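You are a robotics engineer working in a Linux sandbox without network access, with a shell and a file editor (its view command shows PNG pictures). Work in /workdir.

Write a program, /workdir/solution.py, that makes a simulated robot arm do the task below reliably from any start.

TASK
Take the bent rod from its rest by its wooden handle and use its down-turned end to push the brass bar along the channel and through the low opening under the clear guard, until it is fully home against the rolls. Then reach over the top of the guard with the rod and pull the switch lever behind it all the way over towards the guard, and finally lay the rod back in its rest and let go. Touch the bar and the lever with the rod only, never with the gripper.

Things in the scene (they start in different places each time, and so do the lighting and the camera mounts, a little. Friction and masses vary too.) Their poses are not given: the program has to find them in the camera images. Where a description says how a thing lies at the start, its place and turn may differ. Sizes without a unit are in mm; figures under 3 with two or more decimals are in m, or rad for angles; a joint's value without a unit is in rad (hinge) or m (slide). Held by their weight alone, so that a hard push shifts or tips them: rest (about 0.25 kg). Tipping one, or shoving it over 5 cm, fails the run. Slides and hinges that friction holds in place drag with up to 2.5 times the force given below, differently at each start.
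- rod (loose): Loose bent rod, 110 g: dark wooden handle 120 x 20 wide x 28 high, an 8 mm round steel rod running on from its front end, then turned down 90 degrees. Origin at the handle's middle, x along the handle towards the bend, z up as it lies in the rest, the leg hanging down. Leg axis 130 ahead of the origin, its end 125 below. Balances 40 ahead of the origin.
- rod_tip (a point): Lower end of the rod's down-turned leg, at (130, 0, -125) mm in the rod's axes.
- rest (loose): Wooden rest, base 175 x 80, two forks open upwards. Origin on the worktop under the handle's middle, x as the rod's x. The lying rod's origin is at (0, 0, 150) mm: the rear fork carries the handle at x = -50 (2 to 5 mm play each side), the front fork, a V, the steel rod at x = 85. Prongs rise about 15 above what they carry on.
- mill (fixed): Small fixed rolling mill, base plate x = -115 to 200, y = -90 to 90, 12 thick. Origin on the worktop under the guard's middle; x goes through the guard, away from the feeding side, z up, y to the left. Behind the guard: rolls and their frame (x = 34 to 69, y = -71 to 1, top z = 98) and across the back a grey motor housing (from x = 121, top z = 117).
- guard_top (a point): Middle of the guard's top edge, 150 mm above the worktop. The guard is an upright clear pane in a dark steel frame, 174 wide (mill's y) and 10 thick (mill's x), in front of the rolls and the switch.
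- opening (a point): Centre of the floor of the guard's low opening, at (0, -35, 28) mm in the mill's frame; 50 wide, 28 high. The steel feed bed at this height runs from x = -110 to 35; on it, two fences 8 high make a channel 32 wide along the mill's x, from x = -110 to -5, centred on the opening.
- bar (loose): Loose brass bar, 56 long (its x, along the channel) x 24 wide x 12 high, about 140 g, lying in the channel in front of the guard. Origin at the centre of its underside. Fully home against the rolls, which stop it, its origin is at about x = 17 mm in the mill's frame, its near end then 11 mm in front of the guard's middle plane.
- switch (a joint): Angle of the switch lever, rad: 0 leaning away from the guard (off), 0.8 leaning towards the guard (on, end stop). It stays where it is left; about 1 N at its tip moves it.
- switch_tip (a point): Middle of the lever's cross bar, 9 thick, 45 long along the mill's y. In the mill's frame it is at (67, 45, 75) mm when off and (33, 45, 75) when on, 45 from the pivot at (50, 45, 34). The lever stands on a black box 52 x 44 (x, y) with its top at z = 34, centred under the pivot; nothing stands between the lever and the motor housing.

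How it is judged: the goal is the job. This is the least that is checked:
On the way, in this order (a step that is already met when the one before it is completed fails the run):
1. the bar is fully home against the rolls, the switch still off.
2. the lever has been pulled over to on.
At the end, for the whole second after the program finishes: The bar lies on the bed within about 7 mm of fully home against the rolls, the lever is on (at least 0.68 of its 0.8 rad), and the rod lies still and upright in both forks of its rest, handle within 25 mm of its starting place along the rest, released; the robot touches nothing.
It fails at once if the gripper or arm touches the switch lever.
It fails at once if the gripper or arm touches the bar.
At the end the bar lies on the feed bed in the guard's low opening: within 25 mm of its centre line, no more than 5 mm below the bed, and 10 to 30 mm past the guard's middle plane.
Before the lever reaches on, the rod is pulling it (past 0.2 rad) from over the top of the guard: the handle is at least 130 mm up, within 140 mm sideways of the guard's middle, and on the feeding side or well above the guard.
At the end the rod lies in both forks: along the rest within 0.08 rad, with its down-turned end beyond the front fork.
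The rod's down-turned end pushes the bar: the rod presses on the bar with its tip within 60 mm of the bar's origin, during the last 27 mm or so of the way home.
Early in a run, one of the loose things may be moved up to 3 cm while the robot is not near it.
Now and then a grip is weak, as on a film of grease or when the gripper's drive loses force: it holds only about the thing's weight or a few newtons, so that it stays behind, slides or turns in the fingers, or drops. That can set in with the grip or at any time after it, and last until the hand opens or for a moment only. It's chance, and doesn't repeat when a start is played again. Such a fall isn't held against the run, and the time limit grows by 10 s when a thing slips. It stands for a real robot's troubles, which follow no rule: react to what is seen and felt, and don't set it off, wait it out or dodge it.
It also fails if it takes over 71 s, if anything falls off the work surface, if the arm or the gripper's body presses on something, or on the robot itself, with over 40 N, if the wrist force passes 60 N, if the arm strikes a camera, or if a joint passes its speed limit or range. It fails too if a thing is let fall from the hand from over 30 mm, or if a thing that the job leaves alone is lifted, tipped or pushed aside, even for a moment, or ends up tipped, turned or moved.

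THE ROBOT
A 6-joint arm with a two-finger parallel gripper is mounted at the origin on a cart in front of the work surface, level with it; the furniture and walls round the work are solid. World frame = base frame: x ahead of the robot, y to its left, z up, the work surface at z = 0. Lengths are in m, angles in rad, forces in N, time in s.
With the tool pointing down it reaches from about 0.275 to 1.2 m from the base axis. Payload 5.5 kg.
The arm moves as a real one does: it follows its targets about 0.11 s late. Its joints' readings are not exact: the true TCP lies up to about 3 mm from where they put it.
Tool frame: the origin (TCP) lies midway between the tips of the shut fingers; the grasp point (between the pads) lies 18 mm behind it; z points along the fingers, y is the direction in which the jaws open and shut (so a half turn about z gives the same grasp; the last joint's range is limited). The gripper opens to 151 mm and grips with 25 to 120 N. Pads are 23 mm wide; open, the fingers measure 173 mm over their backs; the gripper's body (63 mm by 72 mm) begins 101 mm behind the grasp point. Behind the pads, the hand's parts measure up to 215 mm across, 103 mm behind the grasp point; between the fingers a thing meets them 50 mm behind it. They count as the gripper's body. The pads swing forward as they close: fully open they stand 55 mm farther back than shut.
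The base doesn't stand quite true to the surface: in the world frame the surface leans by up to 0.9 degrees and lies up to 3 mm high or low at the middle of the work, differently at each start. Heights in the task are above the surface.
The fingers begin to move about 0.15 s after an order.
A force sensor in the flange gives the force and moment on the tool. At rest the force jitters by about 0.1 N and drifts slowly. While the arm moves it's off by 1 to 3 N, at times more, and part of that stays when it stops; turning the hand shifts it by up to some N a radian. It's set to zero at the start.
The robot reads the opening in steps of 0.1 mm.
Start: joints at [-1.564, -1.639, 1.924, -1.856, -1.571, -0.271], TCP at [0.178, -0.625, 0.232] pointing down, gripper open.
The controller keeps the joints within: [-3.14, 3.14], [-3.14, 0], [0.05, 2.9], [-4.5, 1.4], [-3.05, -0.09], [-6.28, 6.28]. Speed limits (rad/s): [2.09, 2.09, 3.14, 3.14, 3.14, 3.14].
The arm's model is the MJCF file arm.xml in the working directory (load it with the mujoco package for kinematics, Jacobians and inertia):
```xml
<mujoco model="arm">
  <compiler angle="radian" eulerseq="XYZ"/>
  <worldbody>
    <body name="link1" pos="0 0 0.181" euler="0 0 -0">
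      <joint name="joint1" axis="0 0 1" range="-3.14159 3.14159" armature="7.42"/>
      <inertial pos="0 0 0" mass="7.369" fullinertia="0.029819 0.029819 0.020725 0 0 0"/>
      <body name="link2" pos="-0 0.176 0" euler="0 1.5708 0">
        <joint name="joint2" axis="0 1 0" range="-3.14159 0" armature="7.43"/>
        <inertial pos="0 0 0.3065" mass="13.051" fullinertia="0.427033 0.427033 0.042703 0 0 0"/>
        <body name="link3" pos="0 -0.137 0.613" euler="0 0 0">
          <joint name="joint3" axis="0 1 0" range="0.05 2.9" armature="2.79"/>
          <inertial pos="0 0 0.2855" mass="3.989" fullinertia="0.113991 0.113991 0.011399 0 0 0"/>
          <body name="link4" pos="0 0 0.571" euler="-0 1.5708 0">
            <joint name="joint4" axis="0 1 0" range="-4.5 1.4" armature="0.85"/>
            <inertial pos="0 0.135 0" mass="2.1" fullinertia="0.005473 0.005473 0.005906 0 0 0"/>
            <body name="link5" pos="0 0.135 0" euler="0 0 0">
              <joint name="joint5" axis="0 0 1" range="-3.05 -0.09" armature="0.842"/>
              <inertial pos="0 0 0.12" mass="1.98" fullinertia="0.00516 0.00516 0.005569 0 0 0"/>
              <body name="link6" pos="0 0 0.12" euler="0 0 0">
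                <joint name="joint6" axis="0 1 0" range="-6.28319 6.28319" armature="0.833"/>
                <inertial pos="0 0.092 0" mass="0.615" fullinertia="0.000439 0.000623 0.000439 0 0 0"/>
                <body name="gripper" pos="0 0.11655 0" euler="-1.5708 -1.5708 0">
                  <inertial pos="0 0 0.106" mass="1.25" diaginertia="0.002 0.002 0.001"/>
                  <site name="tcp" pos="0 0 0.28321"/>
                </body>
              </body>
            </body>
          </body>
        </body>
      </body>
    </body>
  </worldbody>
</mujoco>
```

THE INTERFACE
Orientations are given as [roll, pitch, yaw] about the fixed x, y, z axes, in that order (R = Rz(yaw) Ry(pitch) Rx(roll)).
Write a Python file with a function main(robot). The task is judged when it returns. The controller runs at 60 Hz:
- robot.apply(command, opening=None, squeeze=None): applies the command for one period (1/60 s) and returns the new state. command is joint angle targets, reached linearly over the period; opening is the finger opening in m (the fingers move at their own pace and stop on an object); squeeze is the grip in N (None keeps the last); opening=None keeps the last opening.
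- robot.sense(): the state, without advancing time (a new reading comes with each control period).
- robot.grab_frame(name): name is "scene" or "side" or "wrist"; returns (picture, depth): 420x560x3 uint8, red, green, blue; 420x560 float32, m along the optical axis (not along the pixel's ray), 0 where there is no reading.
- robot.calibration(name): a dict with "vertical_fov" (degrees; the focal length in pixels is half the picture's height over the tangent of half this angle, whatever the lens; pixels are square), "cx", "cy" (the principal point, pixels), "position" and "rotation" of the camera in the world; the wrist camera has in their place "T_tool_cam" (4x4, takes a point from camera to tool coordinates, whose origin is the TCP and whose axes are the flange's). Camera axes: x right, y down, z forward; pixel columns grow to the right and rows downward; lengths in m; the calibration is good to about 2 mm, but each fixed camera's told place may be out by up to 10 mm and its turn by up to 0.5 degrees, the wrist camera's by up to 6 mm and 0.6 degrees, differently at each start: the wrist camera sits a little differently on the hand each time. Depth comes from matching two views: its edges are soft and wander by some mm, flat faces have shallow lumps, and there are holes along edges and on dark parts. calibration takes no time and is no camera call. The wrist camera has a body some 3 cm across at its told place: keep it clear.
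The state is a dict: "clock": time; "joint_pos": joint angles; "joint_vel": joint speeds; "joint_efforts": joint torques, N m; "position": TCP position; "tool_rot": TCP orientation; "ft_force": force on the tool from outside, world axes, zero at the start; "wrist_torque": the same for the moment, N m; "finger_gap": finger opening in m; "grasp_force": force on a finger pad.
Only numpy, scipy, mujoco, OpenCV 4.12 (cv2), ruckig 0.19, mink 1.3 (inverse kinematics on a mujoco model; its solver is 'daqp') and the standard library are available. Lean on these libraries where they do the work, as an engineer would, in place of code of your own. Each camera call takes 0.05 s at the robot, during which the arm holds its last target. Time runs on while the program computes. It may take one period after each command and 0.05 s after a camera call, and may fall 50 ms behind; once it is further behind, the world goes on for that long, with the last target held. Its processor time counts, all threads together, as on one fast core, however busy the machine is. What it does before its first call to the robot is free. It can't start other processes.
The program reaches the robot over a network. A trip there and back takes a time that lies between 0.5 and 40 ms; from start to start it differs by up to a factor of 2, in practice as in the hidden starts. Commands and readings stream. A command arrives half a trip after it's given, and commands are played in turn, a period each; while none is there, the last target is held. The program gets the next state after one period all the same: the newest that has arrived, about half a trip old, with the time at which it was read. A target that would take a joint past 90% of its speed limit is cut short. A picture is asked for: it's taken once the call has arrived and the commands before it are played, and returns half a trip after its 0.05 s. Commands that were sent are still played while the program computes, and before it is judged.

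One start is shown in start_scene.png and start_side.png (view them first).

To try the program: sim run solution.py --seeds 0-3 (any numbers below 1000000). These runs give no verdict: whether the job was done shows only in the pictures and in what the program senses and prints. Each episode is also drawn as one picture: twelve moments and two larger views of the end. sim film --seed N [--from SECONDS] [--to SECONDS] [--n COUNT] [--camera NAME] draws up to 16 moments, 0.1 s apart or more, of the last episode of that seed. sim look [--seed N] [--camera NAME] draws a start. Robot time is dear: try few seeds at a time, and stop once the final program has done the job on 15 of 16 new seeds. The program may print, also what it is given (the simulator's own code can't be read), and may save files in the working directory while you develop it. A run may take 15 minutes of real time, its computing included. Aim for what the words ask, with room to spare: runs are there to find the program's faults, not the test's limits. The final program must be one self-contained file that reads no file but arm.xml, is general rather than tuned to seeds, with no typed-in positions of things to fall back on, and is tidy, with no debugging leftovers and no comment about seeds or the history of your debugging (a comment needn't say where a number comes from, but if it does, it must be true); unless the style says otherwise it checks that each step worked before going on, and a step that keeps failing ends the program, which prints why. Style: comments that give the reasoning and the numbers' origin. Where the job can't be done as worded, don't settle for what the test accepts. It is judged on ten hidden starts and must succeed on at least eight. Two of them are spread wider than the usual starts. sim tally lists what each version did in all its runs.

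View /workdir/start_scene.png

View /workdir/start_side.png

```bash
cd /workdir; ls -la; cat arm.xml; sim --help; sim run --help; sim look --help; sim film --help; nproc; python -V
```

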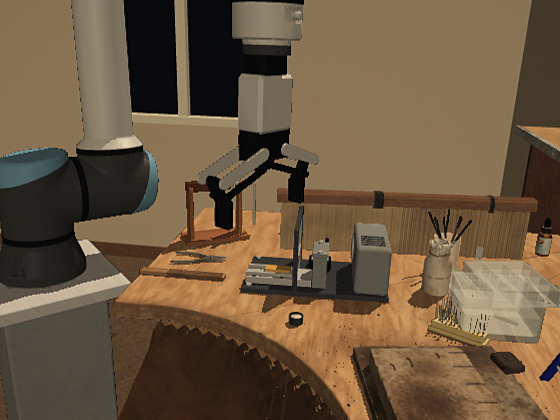

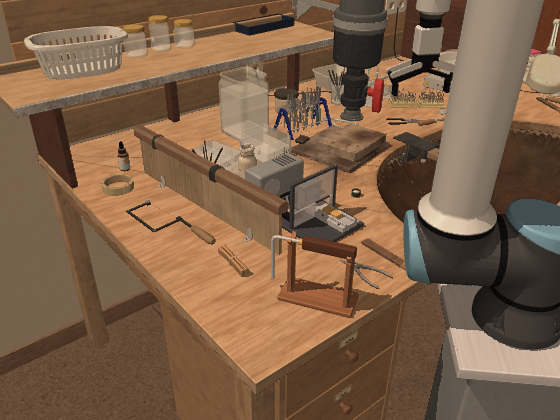

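```text
total 700
drwxr-xr-x  3 agent agent   4096 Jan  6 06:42 .
drwxr-xr-x 23 root  root    4096 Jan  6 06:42 ..
-rw-r--r--  1 agent agent   1917 Jan  1  1970 arm.xml
drwxr-xr-x  2 agent agent   4096 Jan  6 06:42 pics
-rw-r--r--  1 agent agent 330425 Jan  1  1970 start_scene.png
-rw-r--r--  1 agent agent 365573 Jan  1  1970 start_side.png
<mujoco model="arm">
  <compiler angle="radian" eulerseq="XYZ"/>
  <worldbody>
    <body name="link1" pos="0 0 0.181" euler="0 0 -0">
      <joint name="joint1" axis="0 0 1" range="-3.14159 3.14159" armature="7.42"/>
      <inertial pos="0 0 0" mass="7.369" fullinertia="0.029819 0.029819 0.020725 0 0 0"/>
      <body name="link2" pos="-0 0.176 0" euler="0 1.5708 0">
        <joint name="joint2" axis="0 1 0" range="-3.14159 0" armature="7.43"/>
        <inertial pos="0 0 0.3065" mass="13.051" fullinertia="0.427033 0.427033 0.042703 0 0 0"/>
        <body name="link3" pos="0 -0.137 0.613" euler="0 0 0">
          <joint name="joint3" axis="0 1 0" range="0.05 2.9" armature="2.79"/>
          <inertial pos="0 0 0.2855" mass="3.989" fullinertia="0.113991 0.113991 0.011399 0 0 0"/>
          <body name="link4" pos="0 0 0.571" euler="-0 1.5708 0">
            <joint name="joint4" axis="0 1 0" range="-4.5 1.4" armature="0.85"/>
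            <inertial pos="0 0.135 0" mass="2.1" fullinertia="0.005473 0.005473 0.005906 0 0 0"/>
            <body name="link5" pos="0 0.135 0" euler="0 0 0">
              <joint name="joint5" axis="0 0 1" range="-3.05 -0.09" armature="0.842"/>
              <inertial pos="0 0 0.12" mass="1.98" fullinertia="0.00516 0.00516 0.005569 0 0 0"/>
              <body name="link6" pos="0 0 0.12" euler="0 0 0">
                <joint name="joint6" axis="0 1 0" range="-6.28319 6.28319" armature="0.833"/>
                <inertial pos="0 0.092 0" mass="0.615" fullinertia="0.000439 0.000623 0.000439 0 0 0"/>
                <body name="gripper" pos="0 0.11655 0" euler="-1.5708 -1.5708 0">
                  <inertial pos="0 0 0.106" mass="1.25" diaginertia="0.002 0.002 0.001"/>
                  <site name="tcp" pos="0 0 0.28321"/>
                </body>
              </body>
            </body>
          </body>
        </body>
      </body>
    </body>
  </worldbody>
</mujoco>usage: sim [-h] {run,look,film,tally} ...

positional arguments:
  {run,look,film,tally}

options:
  -h, --help            show this help message and exit
usage: sim run [-h] [--seeds SEEDS] [--film] program

positional arguments:
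  program

options:
  -h, --help     show this help message and exit
  --seeds SEEDS
  --film
usage: sim look [-h] [--seed SEED] [--camera CAMERA]

options:
  -h, --help       show this help message and exit
  --seed SEED
  --camera CAMERA
usage: sim film [-h] [--seed SEED] [--from START] [--to STOP] [--n N]
                [--camera CAMERA]

options:
  -h, --help       show this help message and exit
  --seed SEED
  --from START
  --to STOP
  --n N
  --camera CAMERA
4
Python 3.13.15
```

```bash
cd /workdir; for s in 1 2 3 4 5 6; do sim look --seed $s; done; ls pics; sim tally
```

```text
picture: /workdir/pics/look_1.png
picture: /workdir/pics/look_2.png
picture: /workdir/pics/look_3.png
picture: /workdir/pics/look_4.png
picture: /workdir/pics/look_5.png
picture: /workdir/pics/look_6.png
look_1.png
look_2.png
look_3.png
look_4.png
look_5.png
look_6.png
no runs yet
```

```bash
cd /workdir; python -c "
import cv2,numpy as np
ims=[cv2.imread(f'pics/look_{i}.png') for i in range(1,7)]
print(ims[0].shape)
cv2.imwrite('pics/m.png',np.vstack([np.hstack(ims[i:i+2]) for i in (0,2,4)]))"
```

View /workdir/pics/m.png

```text
(420, 560, 3)
```

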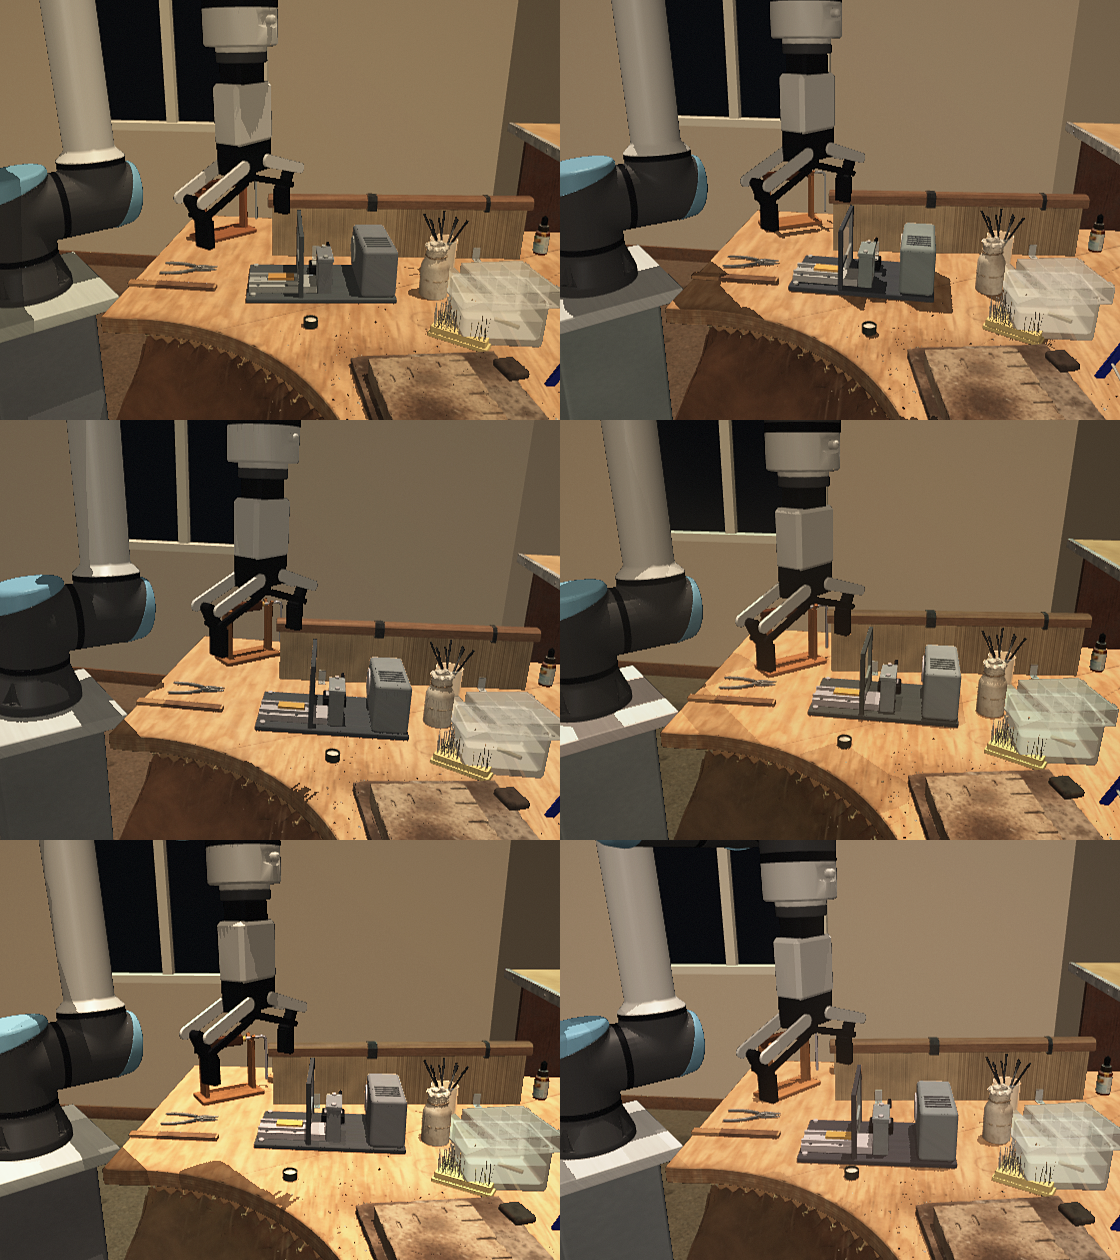

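```bash
cd /workdir; mkdir -p data; cat > probe0.py <<'E'
import pickle,time
def main(robot):
    d={'s':robot.sense()}
    for n in ('scene','side','wrist'):
        d[n]=(robot.grab_frame(n),robot.calibration(n)); print(n,d[n][1], robot.sense()['clock'])
    print(d['s'])
    pickle.dump(d,open('data/p0.pkl','wb'))
E
time sim run probe0.py --seeds 0; ls data pics
```

```text
seed 0: ran (1.55 s)
  peaks (forces smoothed over 0.04 s; joint_speed as a share of its limit): {'wrist_N': 0.03, 'joint_speed': 0.0}
  printed:
    scene {'vertical_fov': 43.29871540157664, 'cx': 274.62532760998215, 'cy': 213.1610614045286, 'position': array([-0.20951727, -1.21407689,  0.51121557]), 'rotation': array([-1.87265466,  0.0391133 , -0.64151452])} 0.0667
    side {'vertical_fov': 42.48653015998686, 'cx': 282.39109091537813, 'cy': 214.65306439697054, 'position': array([0.41912059, 0.91666409, 0.84086142]), 'rotation': array([-2.15285267,  0.0090012 , -3.04130845])} 0.15
    wrist {'vertical_fov': 56.57106035899729, 'cx': 280.4454458663122, 'cy': 203.6581898449434, 'T_tool_cam': array([[ 0.00169763, -0.95375921, -0.30056695,  0.07891802],
           [ 0.99999794,  0.0012845 ,  0.0015721 , -0.00325938],
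           [-0.00111333, -0.300569  ,  0.95375942, -0.2216097 ],
           [ 0.        ,  0.        ,  0.        ,  1.        ]])} 0.2333
    {'clock': 0.0, 'joint_pos': array([-1.56400147, -1.63870062,  1.92420295, -1.85629969, -1.57079854,
           -0.27100401]), 'joint_vel': array([ 4.41603130e-05, -3.46511788e-04, -1.07459634e-03, -1.90056230e-04,
           -1.33097485e-03, -1.80703336e-04]), 'joint_efforts': array([-2.23497128e-01, -3.96899005e+01, -4.72745670e+01, -4.59295813e+00,
            4.91469725e-03,  1.94146952e-02]), 'position': array([ 0.17825064, -0.6250964 ,  0.23200925]), 'tool_rot': array([ 3.14159025e+00, -3.97640219e-07, -1.29299746e+00]), 'ft_force': array([0., 0., 0.]), 'wrist_torque': array([-4.26050118e-05, -5.99466128e-04,  3.62623295e-04]), 'grasp_force': 0.0, 'finger_gap': 0.150792}
1 run
data:
p0.pkl

pics:
look_1.png
look_2.png
look_3.png
look_4.png
look_5.png
look_6.png
m.png

real	0m3.703s
user	0m0.028s
sys	0m0.004s
```

```bash
cd /workdir; cat > viz.py <<'E'
import pickle,cv2,numpy as np
from scipy.spatial.transform import Rotation as Ro
def cloud(fr,cal,T=None):
    rgb,d=fr; f=210/np.tan(np.radians(cal['vertical_fov'])/2)
    v,u=np.mgrid[:420,:560]
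    P=np.dstack([(u-cal['cx'])/f*d,(v-cal['cy'])/f*d,d])
    if T is None:
        R=Ro.from_euler('xyz',cal['rotation']).as_matrix();p=cal['position']
    else:
        M=T@cal['T_tool_cam'];R=M[:3,:3];p=M[:3,3]
    W=P@R.T+p
    return W[d>0],rgb[d>0]
def top(W,C,x0,x1,y0,y1,res,zmax=0.3,ax=(0,1,2),r=1):
    a,b,c=ax
    m=(W[:,2]<zmax)&(W[:,2]>-.03);W=W[m];C=C[m];o=np.argsort(W[:,c]);W=W[o];C=C[o]
    im=np.zeros((int((y1-y0)/res),int((x1-x0)/res),3),np.uint8);h=im.copy()
    i=((y1-W[:,b])/res).astype(int);j=((W[:,a]-x0)/res).astype(int)
    m=(i>=0)&(i<im.shape[0]-r)&(j>=0)&(j<im.shape[1]-r)
    col=cv2.applyColorMap(np.clip(W[m,2]/.2*255,0,255).astype(np.uint8)[:,None],cv2.COLORMAP_TURBO)[:,0]
    for di in range(r):
      for dj in range(r):
        im[i[m]+di,j[m]+dj]=C[m][:,::-1];h[i[m]+di,j[m]+dj]=col
    return np.hstack([im,h])
E
python -c "
from viz import *
d=pickle.load(open('data/p0.pkl','rb'))
o=[]
for n in ('scene','side'):
    o.append(top(*cloud(*d[n]),0.1,1.1,-.3,.6,.0015,r=2))
cv2.imwrite('pics/m.png',np.vstack(o))
o=[np.hstack([d[n][0][0][...,::-1],cv2.applyColorMap(np.clip(d[n][0][1]*120,0,255).astype(np.uint8),cv2.COLORMAP_TURBO)]) for n in ('scene','side','wrist')]
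cv2.imwrite('pics/m2.png',np.vstack(o))
"
```

View /workdir/pics/m.png

View /workdir/pics/m2.png

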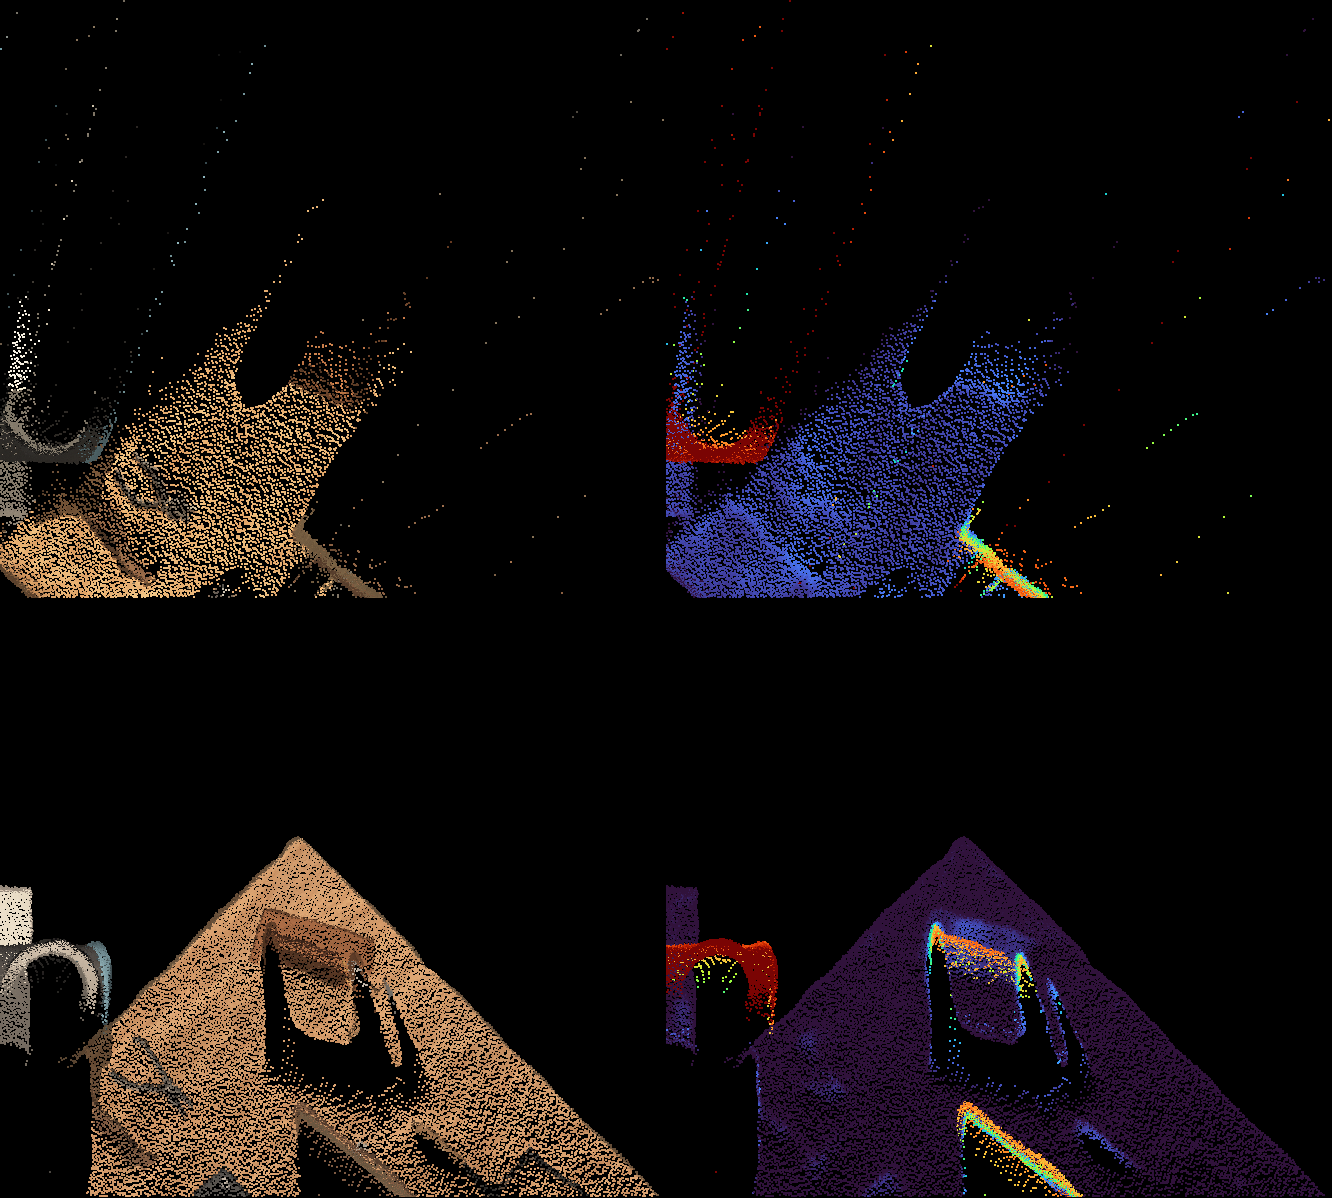

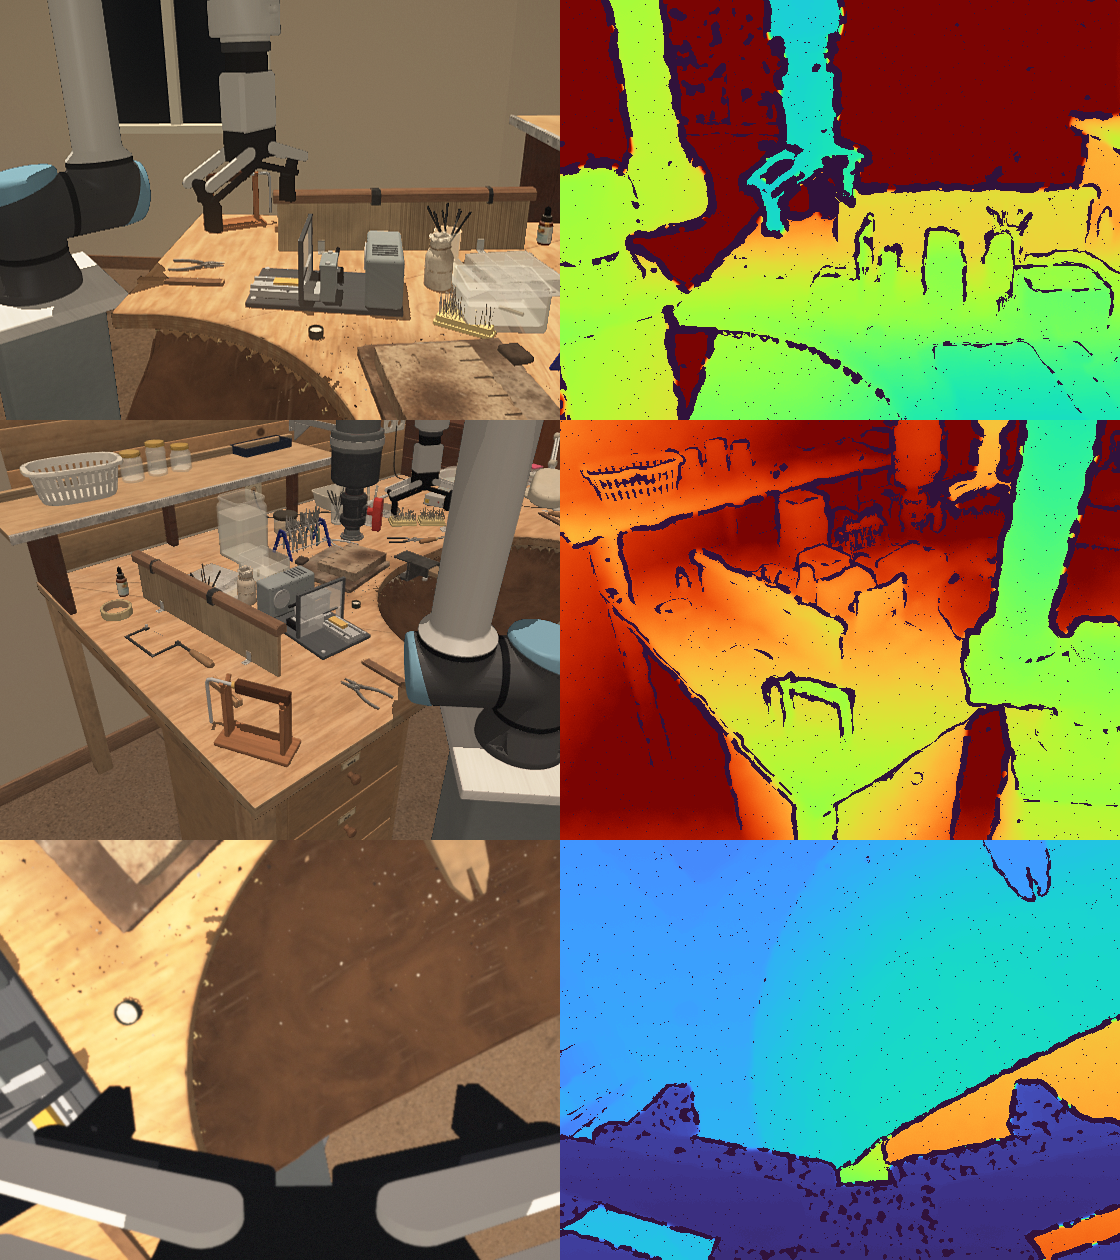

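```bash
cd /workdir; python -c "
from viz import *
d=pickle.load(open('data/p0.pkl','rb'))
o=[]
for n in ('scene','side'):
    o.append(top(*cloud(*d[n]),0.0,1.2,-.9,.3,.002,r=2,zmax=.2))
cv2.imwrite('pics/m.png',np.vstack(o))
"
```

View /workdir/pics/m.png

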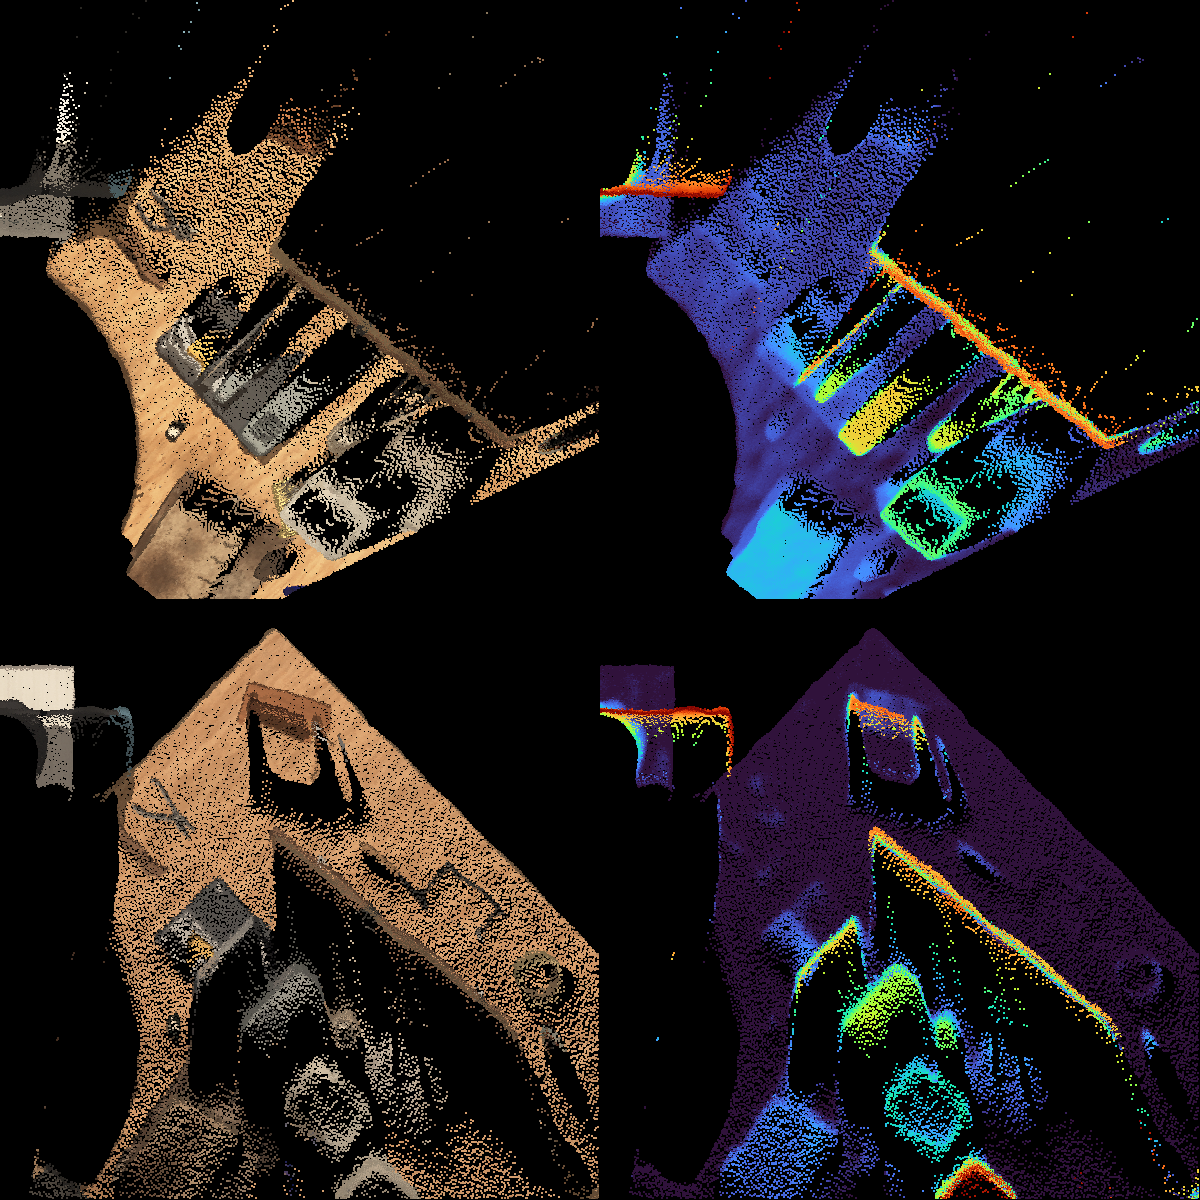

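```bash
cd /workdir; python -c "
from viz import *
d=pickle.load(open('data/p0.pkl','rb'))
W=np.vstack([cloud(*d[n])[0] for n in ('scene','side')])
m=(W[:,2]>.2)&(W[:,2]<1)
H=np.zeros((22,16))
for p in W[m]:
    i=int((0.8-p[1])/.1);j=int((p[0]+.2)/.1)
    if 0<=i<22 and 0<=j<16:H[i,j]+=1
np.set_printoptions(linewidth=200);print(np.arange(16)*.1-.2)
for i in range(22):print('%.1f'%(.8-i*.1),H[i].astype(int))
"
cat > base.py <<'E'
import numpy as np, mujoco, mink, ruckig, pickle
from scipy.spatial.transform import Rotation as Ro
DT=1/60
def pose(p,yaw=0,R=None):
    T=np.eye(4);T[:3,3]=p;T[:3,:3]=Ro.from_euler('z',yaw).as_matrix() if R is None else R;return T
DOWN=np.diag([1.,-1,-1,1])
class Arm:
    def __init__(s,robot):
        s.m=mujoco.MjModel.from_xml_path('arm.xml');s.c=mink.Configuration(s.m)
        s.task=mink.FrameTask('tcp','site',1,1)
        s.r=robot;s.st=robot.sense();s.q=s.st['joint_pos'].copy();s.log=[];s.frames=[]
    def fk(s,q):
        s.c.update(q);return s.c.get_transform_frame_to_world('tcp','site').as_matrix()
    def ik(s,T):
        s.c.update(s.q);s.task.set_target(mink.SE3.from_matrix(T))
        for _ in range(2):
            s.c.integrate_inplace(mink.solve_ik(s.c,[s.task],1,'daqp',damping=1e-9,limits=[]),1)
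        return s.c.q
    def step(s,**k):
        s.st=s.r.apply(s.q,**k);s.log.append(dict(s.st,cmd=s.q.copy()))
    def hold(s,t,**k):
        for _ in range(int(t/DT)):s.step(**k)
    def move(s,T,v=.4,a=1.,stop=None):
        A=s.fk(s.q);dp=T[:3,3]-A[:3,3];rv=Ro.from_matrix(T[:3,:3]@A[:3,:3].T).as_rotvec()
        L=max(np.linalg.norm(dp),.25*np.linalg.norm(rv),1e-5)
        i=ruckig.InputParameter(1);i.current_position=[0];i.target_position=[L];i.max_velocity=[v];i.max_acceleration=[a];i.max_jerk=[a*8]
        tr=ruckig.Trajectory(1);ruckig.Ruckig(1).calculate(i,tr)
        for t in np.arange(DT,tr.duration+DT,DT):
            u=tr.at_time(min(t,tr.duration))[0][0]/L
            s.q=s.ik(pose(A[:3,3]+u*dp,R=Ro.from_rotvec(u*rv).as_matrix()@A[:3,:3]));s.step()
            if stop and stop():return True
    def snap(s,tag,names=('wrist',)):
        s.hold(.35)
        for n in names:
            s.frames.append(dict(tag=tag,name=n,fr=s.r.grab_frame(n),cal=s.r.calibration(n),T=s.fk(s.st['joint_pos']),st=s.st))
E
(cat base.py; cat <<'E'
def main(robot):
    a=Arm(robot)
    M=pose([.455,-.405,0],-.8);S=pose([.555,.095,0],-.35)
    a.move(pose([.178,-.625,.33],-1.29)@DOWN)
    a.move(M@pose([-.05,0,.30])@DOWN);a.snap('m1')
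    a.move(M@pose([-.05,0,.21])@DOWN);a.snap('m2')
    a.move(M@pose([0,0,.23],1.57)@DOWN);a.snap('m3')
    a.move(M@pose([0,0,.30])@DOWN);a.snap('m4')
    a.move(S@pose([0,0,.33])@DOWN);a.snap('r1',('wrist','side','scene'))
    a.move(S@pose([0,0,.24])@DOWN);a.snap('r2')
    a.move(S@pose([0.03,-.03,.24],1.57)@DOWN);a.snap('r3')
    a.move(S@pose([0.03,0,.24])@DOWN);a.hold(1,opening=.06);a.snap('r4');a.hold(1,opening=.02);a.snap('r5');a.hold(.5,opening=0);a.snap('r6')
    pickle.dump((a.frames,a.log),open('data/p1.pkl','wb'))
E
) > probe1.py; sim run probe1.py --seeds 0
python -c "
from viz import *
F,L=pickle.load(open('data/p1.pkl','rb'))
o=[np.hstack([f['fr'][0][...,::-1],cv2.applyColorMap(np.clip((f['fr'][1]-.1)*500,0,255).astype(np.uint8),cv2.COLORMAP_TURBO)]) for f in F if f['name']=='wrist']
cv2.imwrite('pics/m.png',np.vstack(o[:4]));cv2.imwrite('pics/m2.png',np.vstack(o[4:9]))
"
```

View /workdir/pics/m.png

View /workdir/pics/m2.png

```text
[-0.2 -0.1  0.   0.1  0.2  0.3  0.4  0.5  0.6  0.7  0.8  0.9  1.   1.1  1.2  1.3]
0.8 [ 0  0  0  0  0 12  0  0  0  0  1  5  1  0  4  8]
0.7 [0 0 0 0 4 4 0 0 0 0 2 0 0 0 8 0]
0.6 [0 0 0 0 5 0 1 0 0 2 1 0 0 9 0 0]
0.5 [ 0  0  2  0 11  0  0  0  0  3  0  0  3  0  0  0]
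0.4 [ 0  0  5  4 10  1  0  0  2  0  0  3  3  0  0  0]
0.3 [ 0  0  3 15  2  4  0  0  1  0  5  3  0  0  0  0]
0.2 [ 0  3  4 21  1  8  0  3  0  0  8  0  0  0  0  0]
0.1 [    0   166  2914 10773  7121     3     0     6     0    11     1     0     0     0     0     0]
0.0 [   0 1427 2325 8492 1534    0    1    0    7    2    0    0    0    0    0    0]
-0.1 [ 0  6 14  5  0  1  8  5  7  0  0  0  0  0  0  0]
-0.2 [ 0  0 12  7  2  8  2 13  0  0  0  0  0  0  0  0]
-0.3 [  0   7   4   3  11  10  23   2   0   0   0   0   0   0 347  57]
-0.4 [   0    6    0   10   23   32    9    0    0    0    0    0    0  463 1084  329]
-0.5 [   1    5    0  738  329   20    0    0    0    0    0    0  412  766 1176  496]
-0.6 [   4    0  625 8784 1163    0    0    0    0    0    0  281  585 1165  346  728]
-0.7 [   2    0    1   22    8    0    0    0    0    0  162  368  308  366  481 1826]
-0.8 [   3    0    1    8    6    0    0    0    7  179  303  284  523  554 1288   43]
-0.9 [   2    0    1    9    2   11    0    0  136  274  179  594 1008  982   36    0]
-1.0 [   1    0    1    3  304 1850  551  148  281  196  146  333  652    1    0    0]
-1.1 [  2   0   0   7  43   0 161 244 187 251 374 996   1   0   0   0]
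-1.2 [  0   0   0   3   8   0  50 128 239 266 880  17   0   0   0   0]
-1.3 [  0   0   0   5   7   0  31 125 188 556   8   0   0   0   0   0]
seed 0: ran (19.93 s, 0.07 s of it while the program computed)
  peaks (forces smoothed over 0.04 s; joint_speed as a share of its limit): {'wrist_N': 1.87, 'joint_speed': 0.53}
seed 0 drawn, picture: /workdir/pics/film_2_0.png
1 run
```

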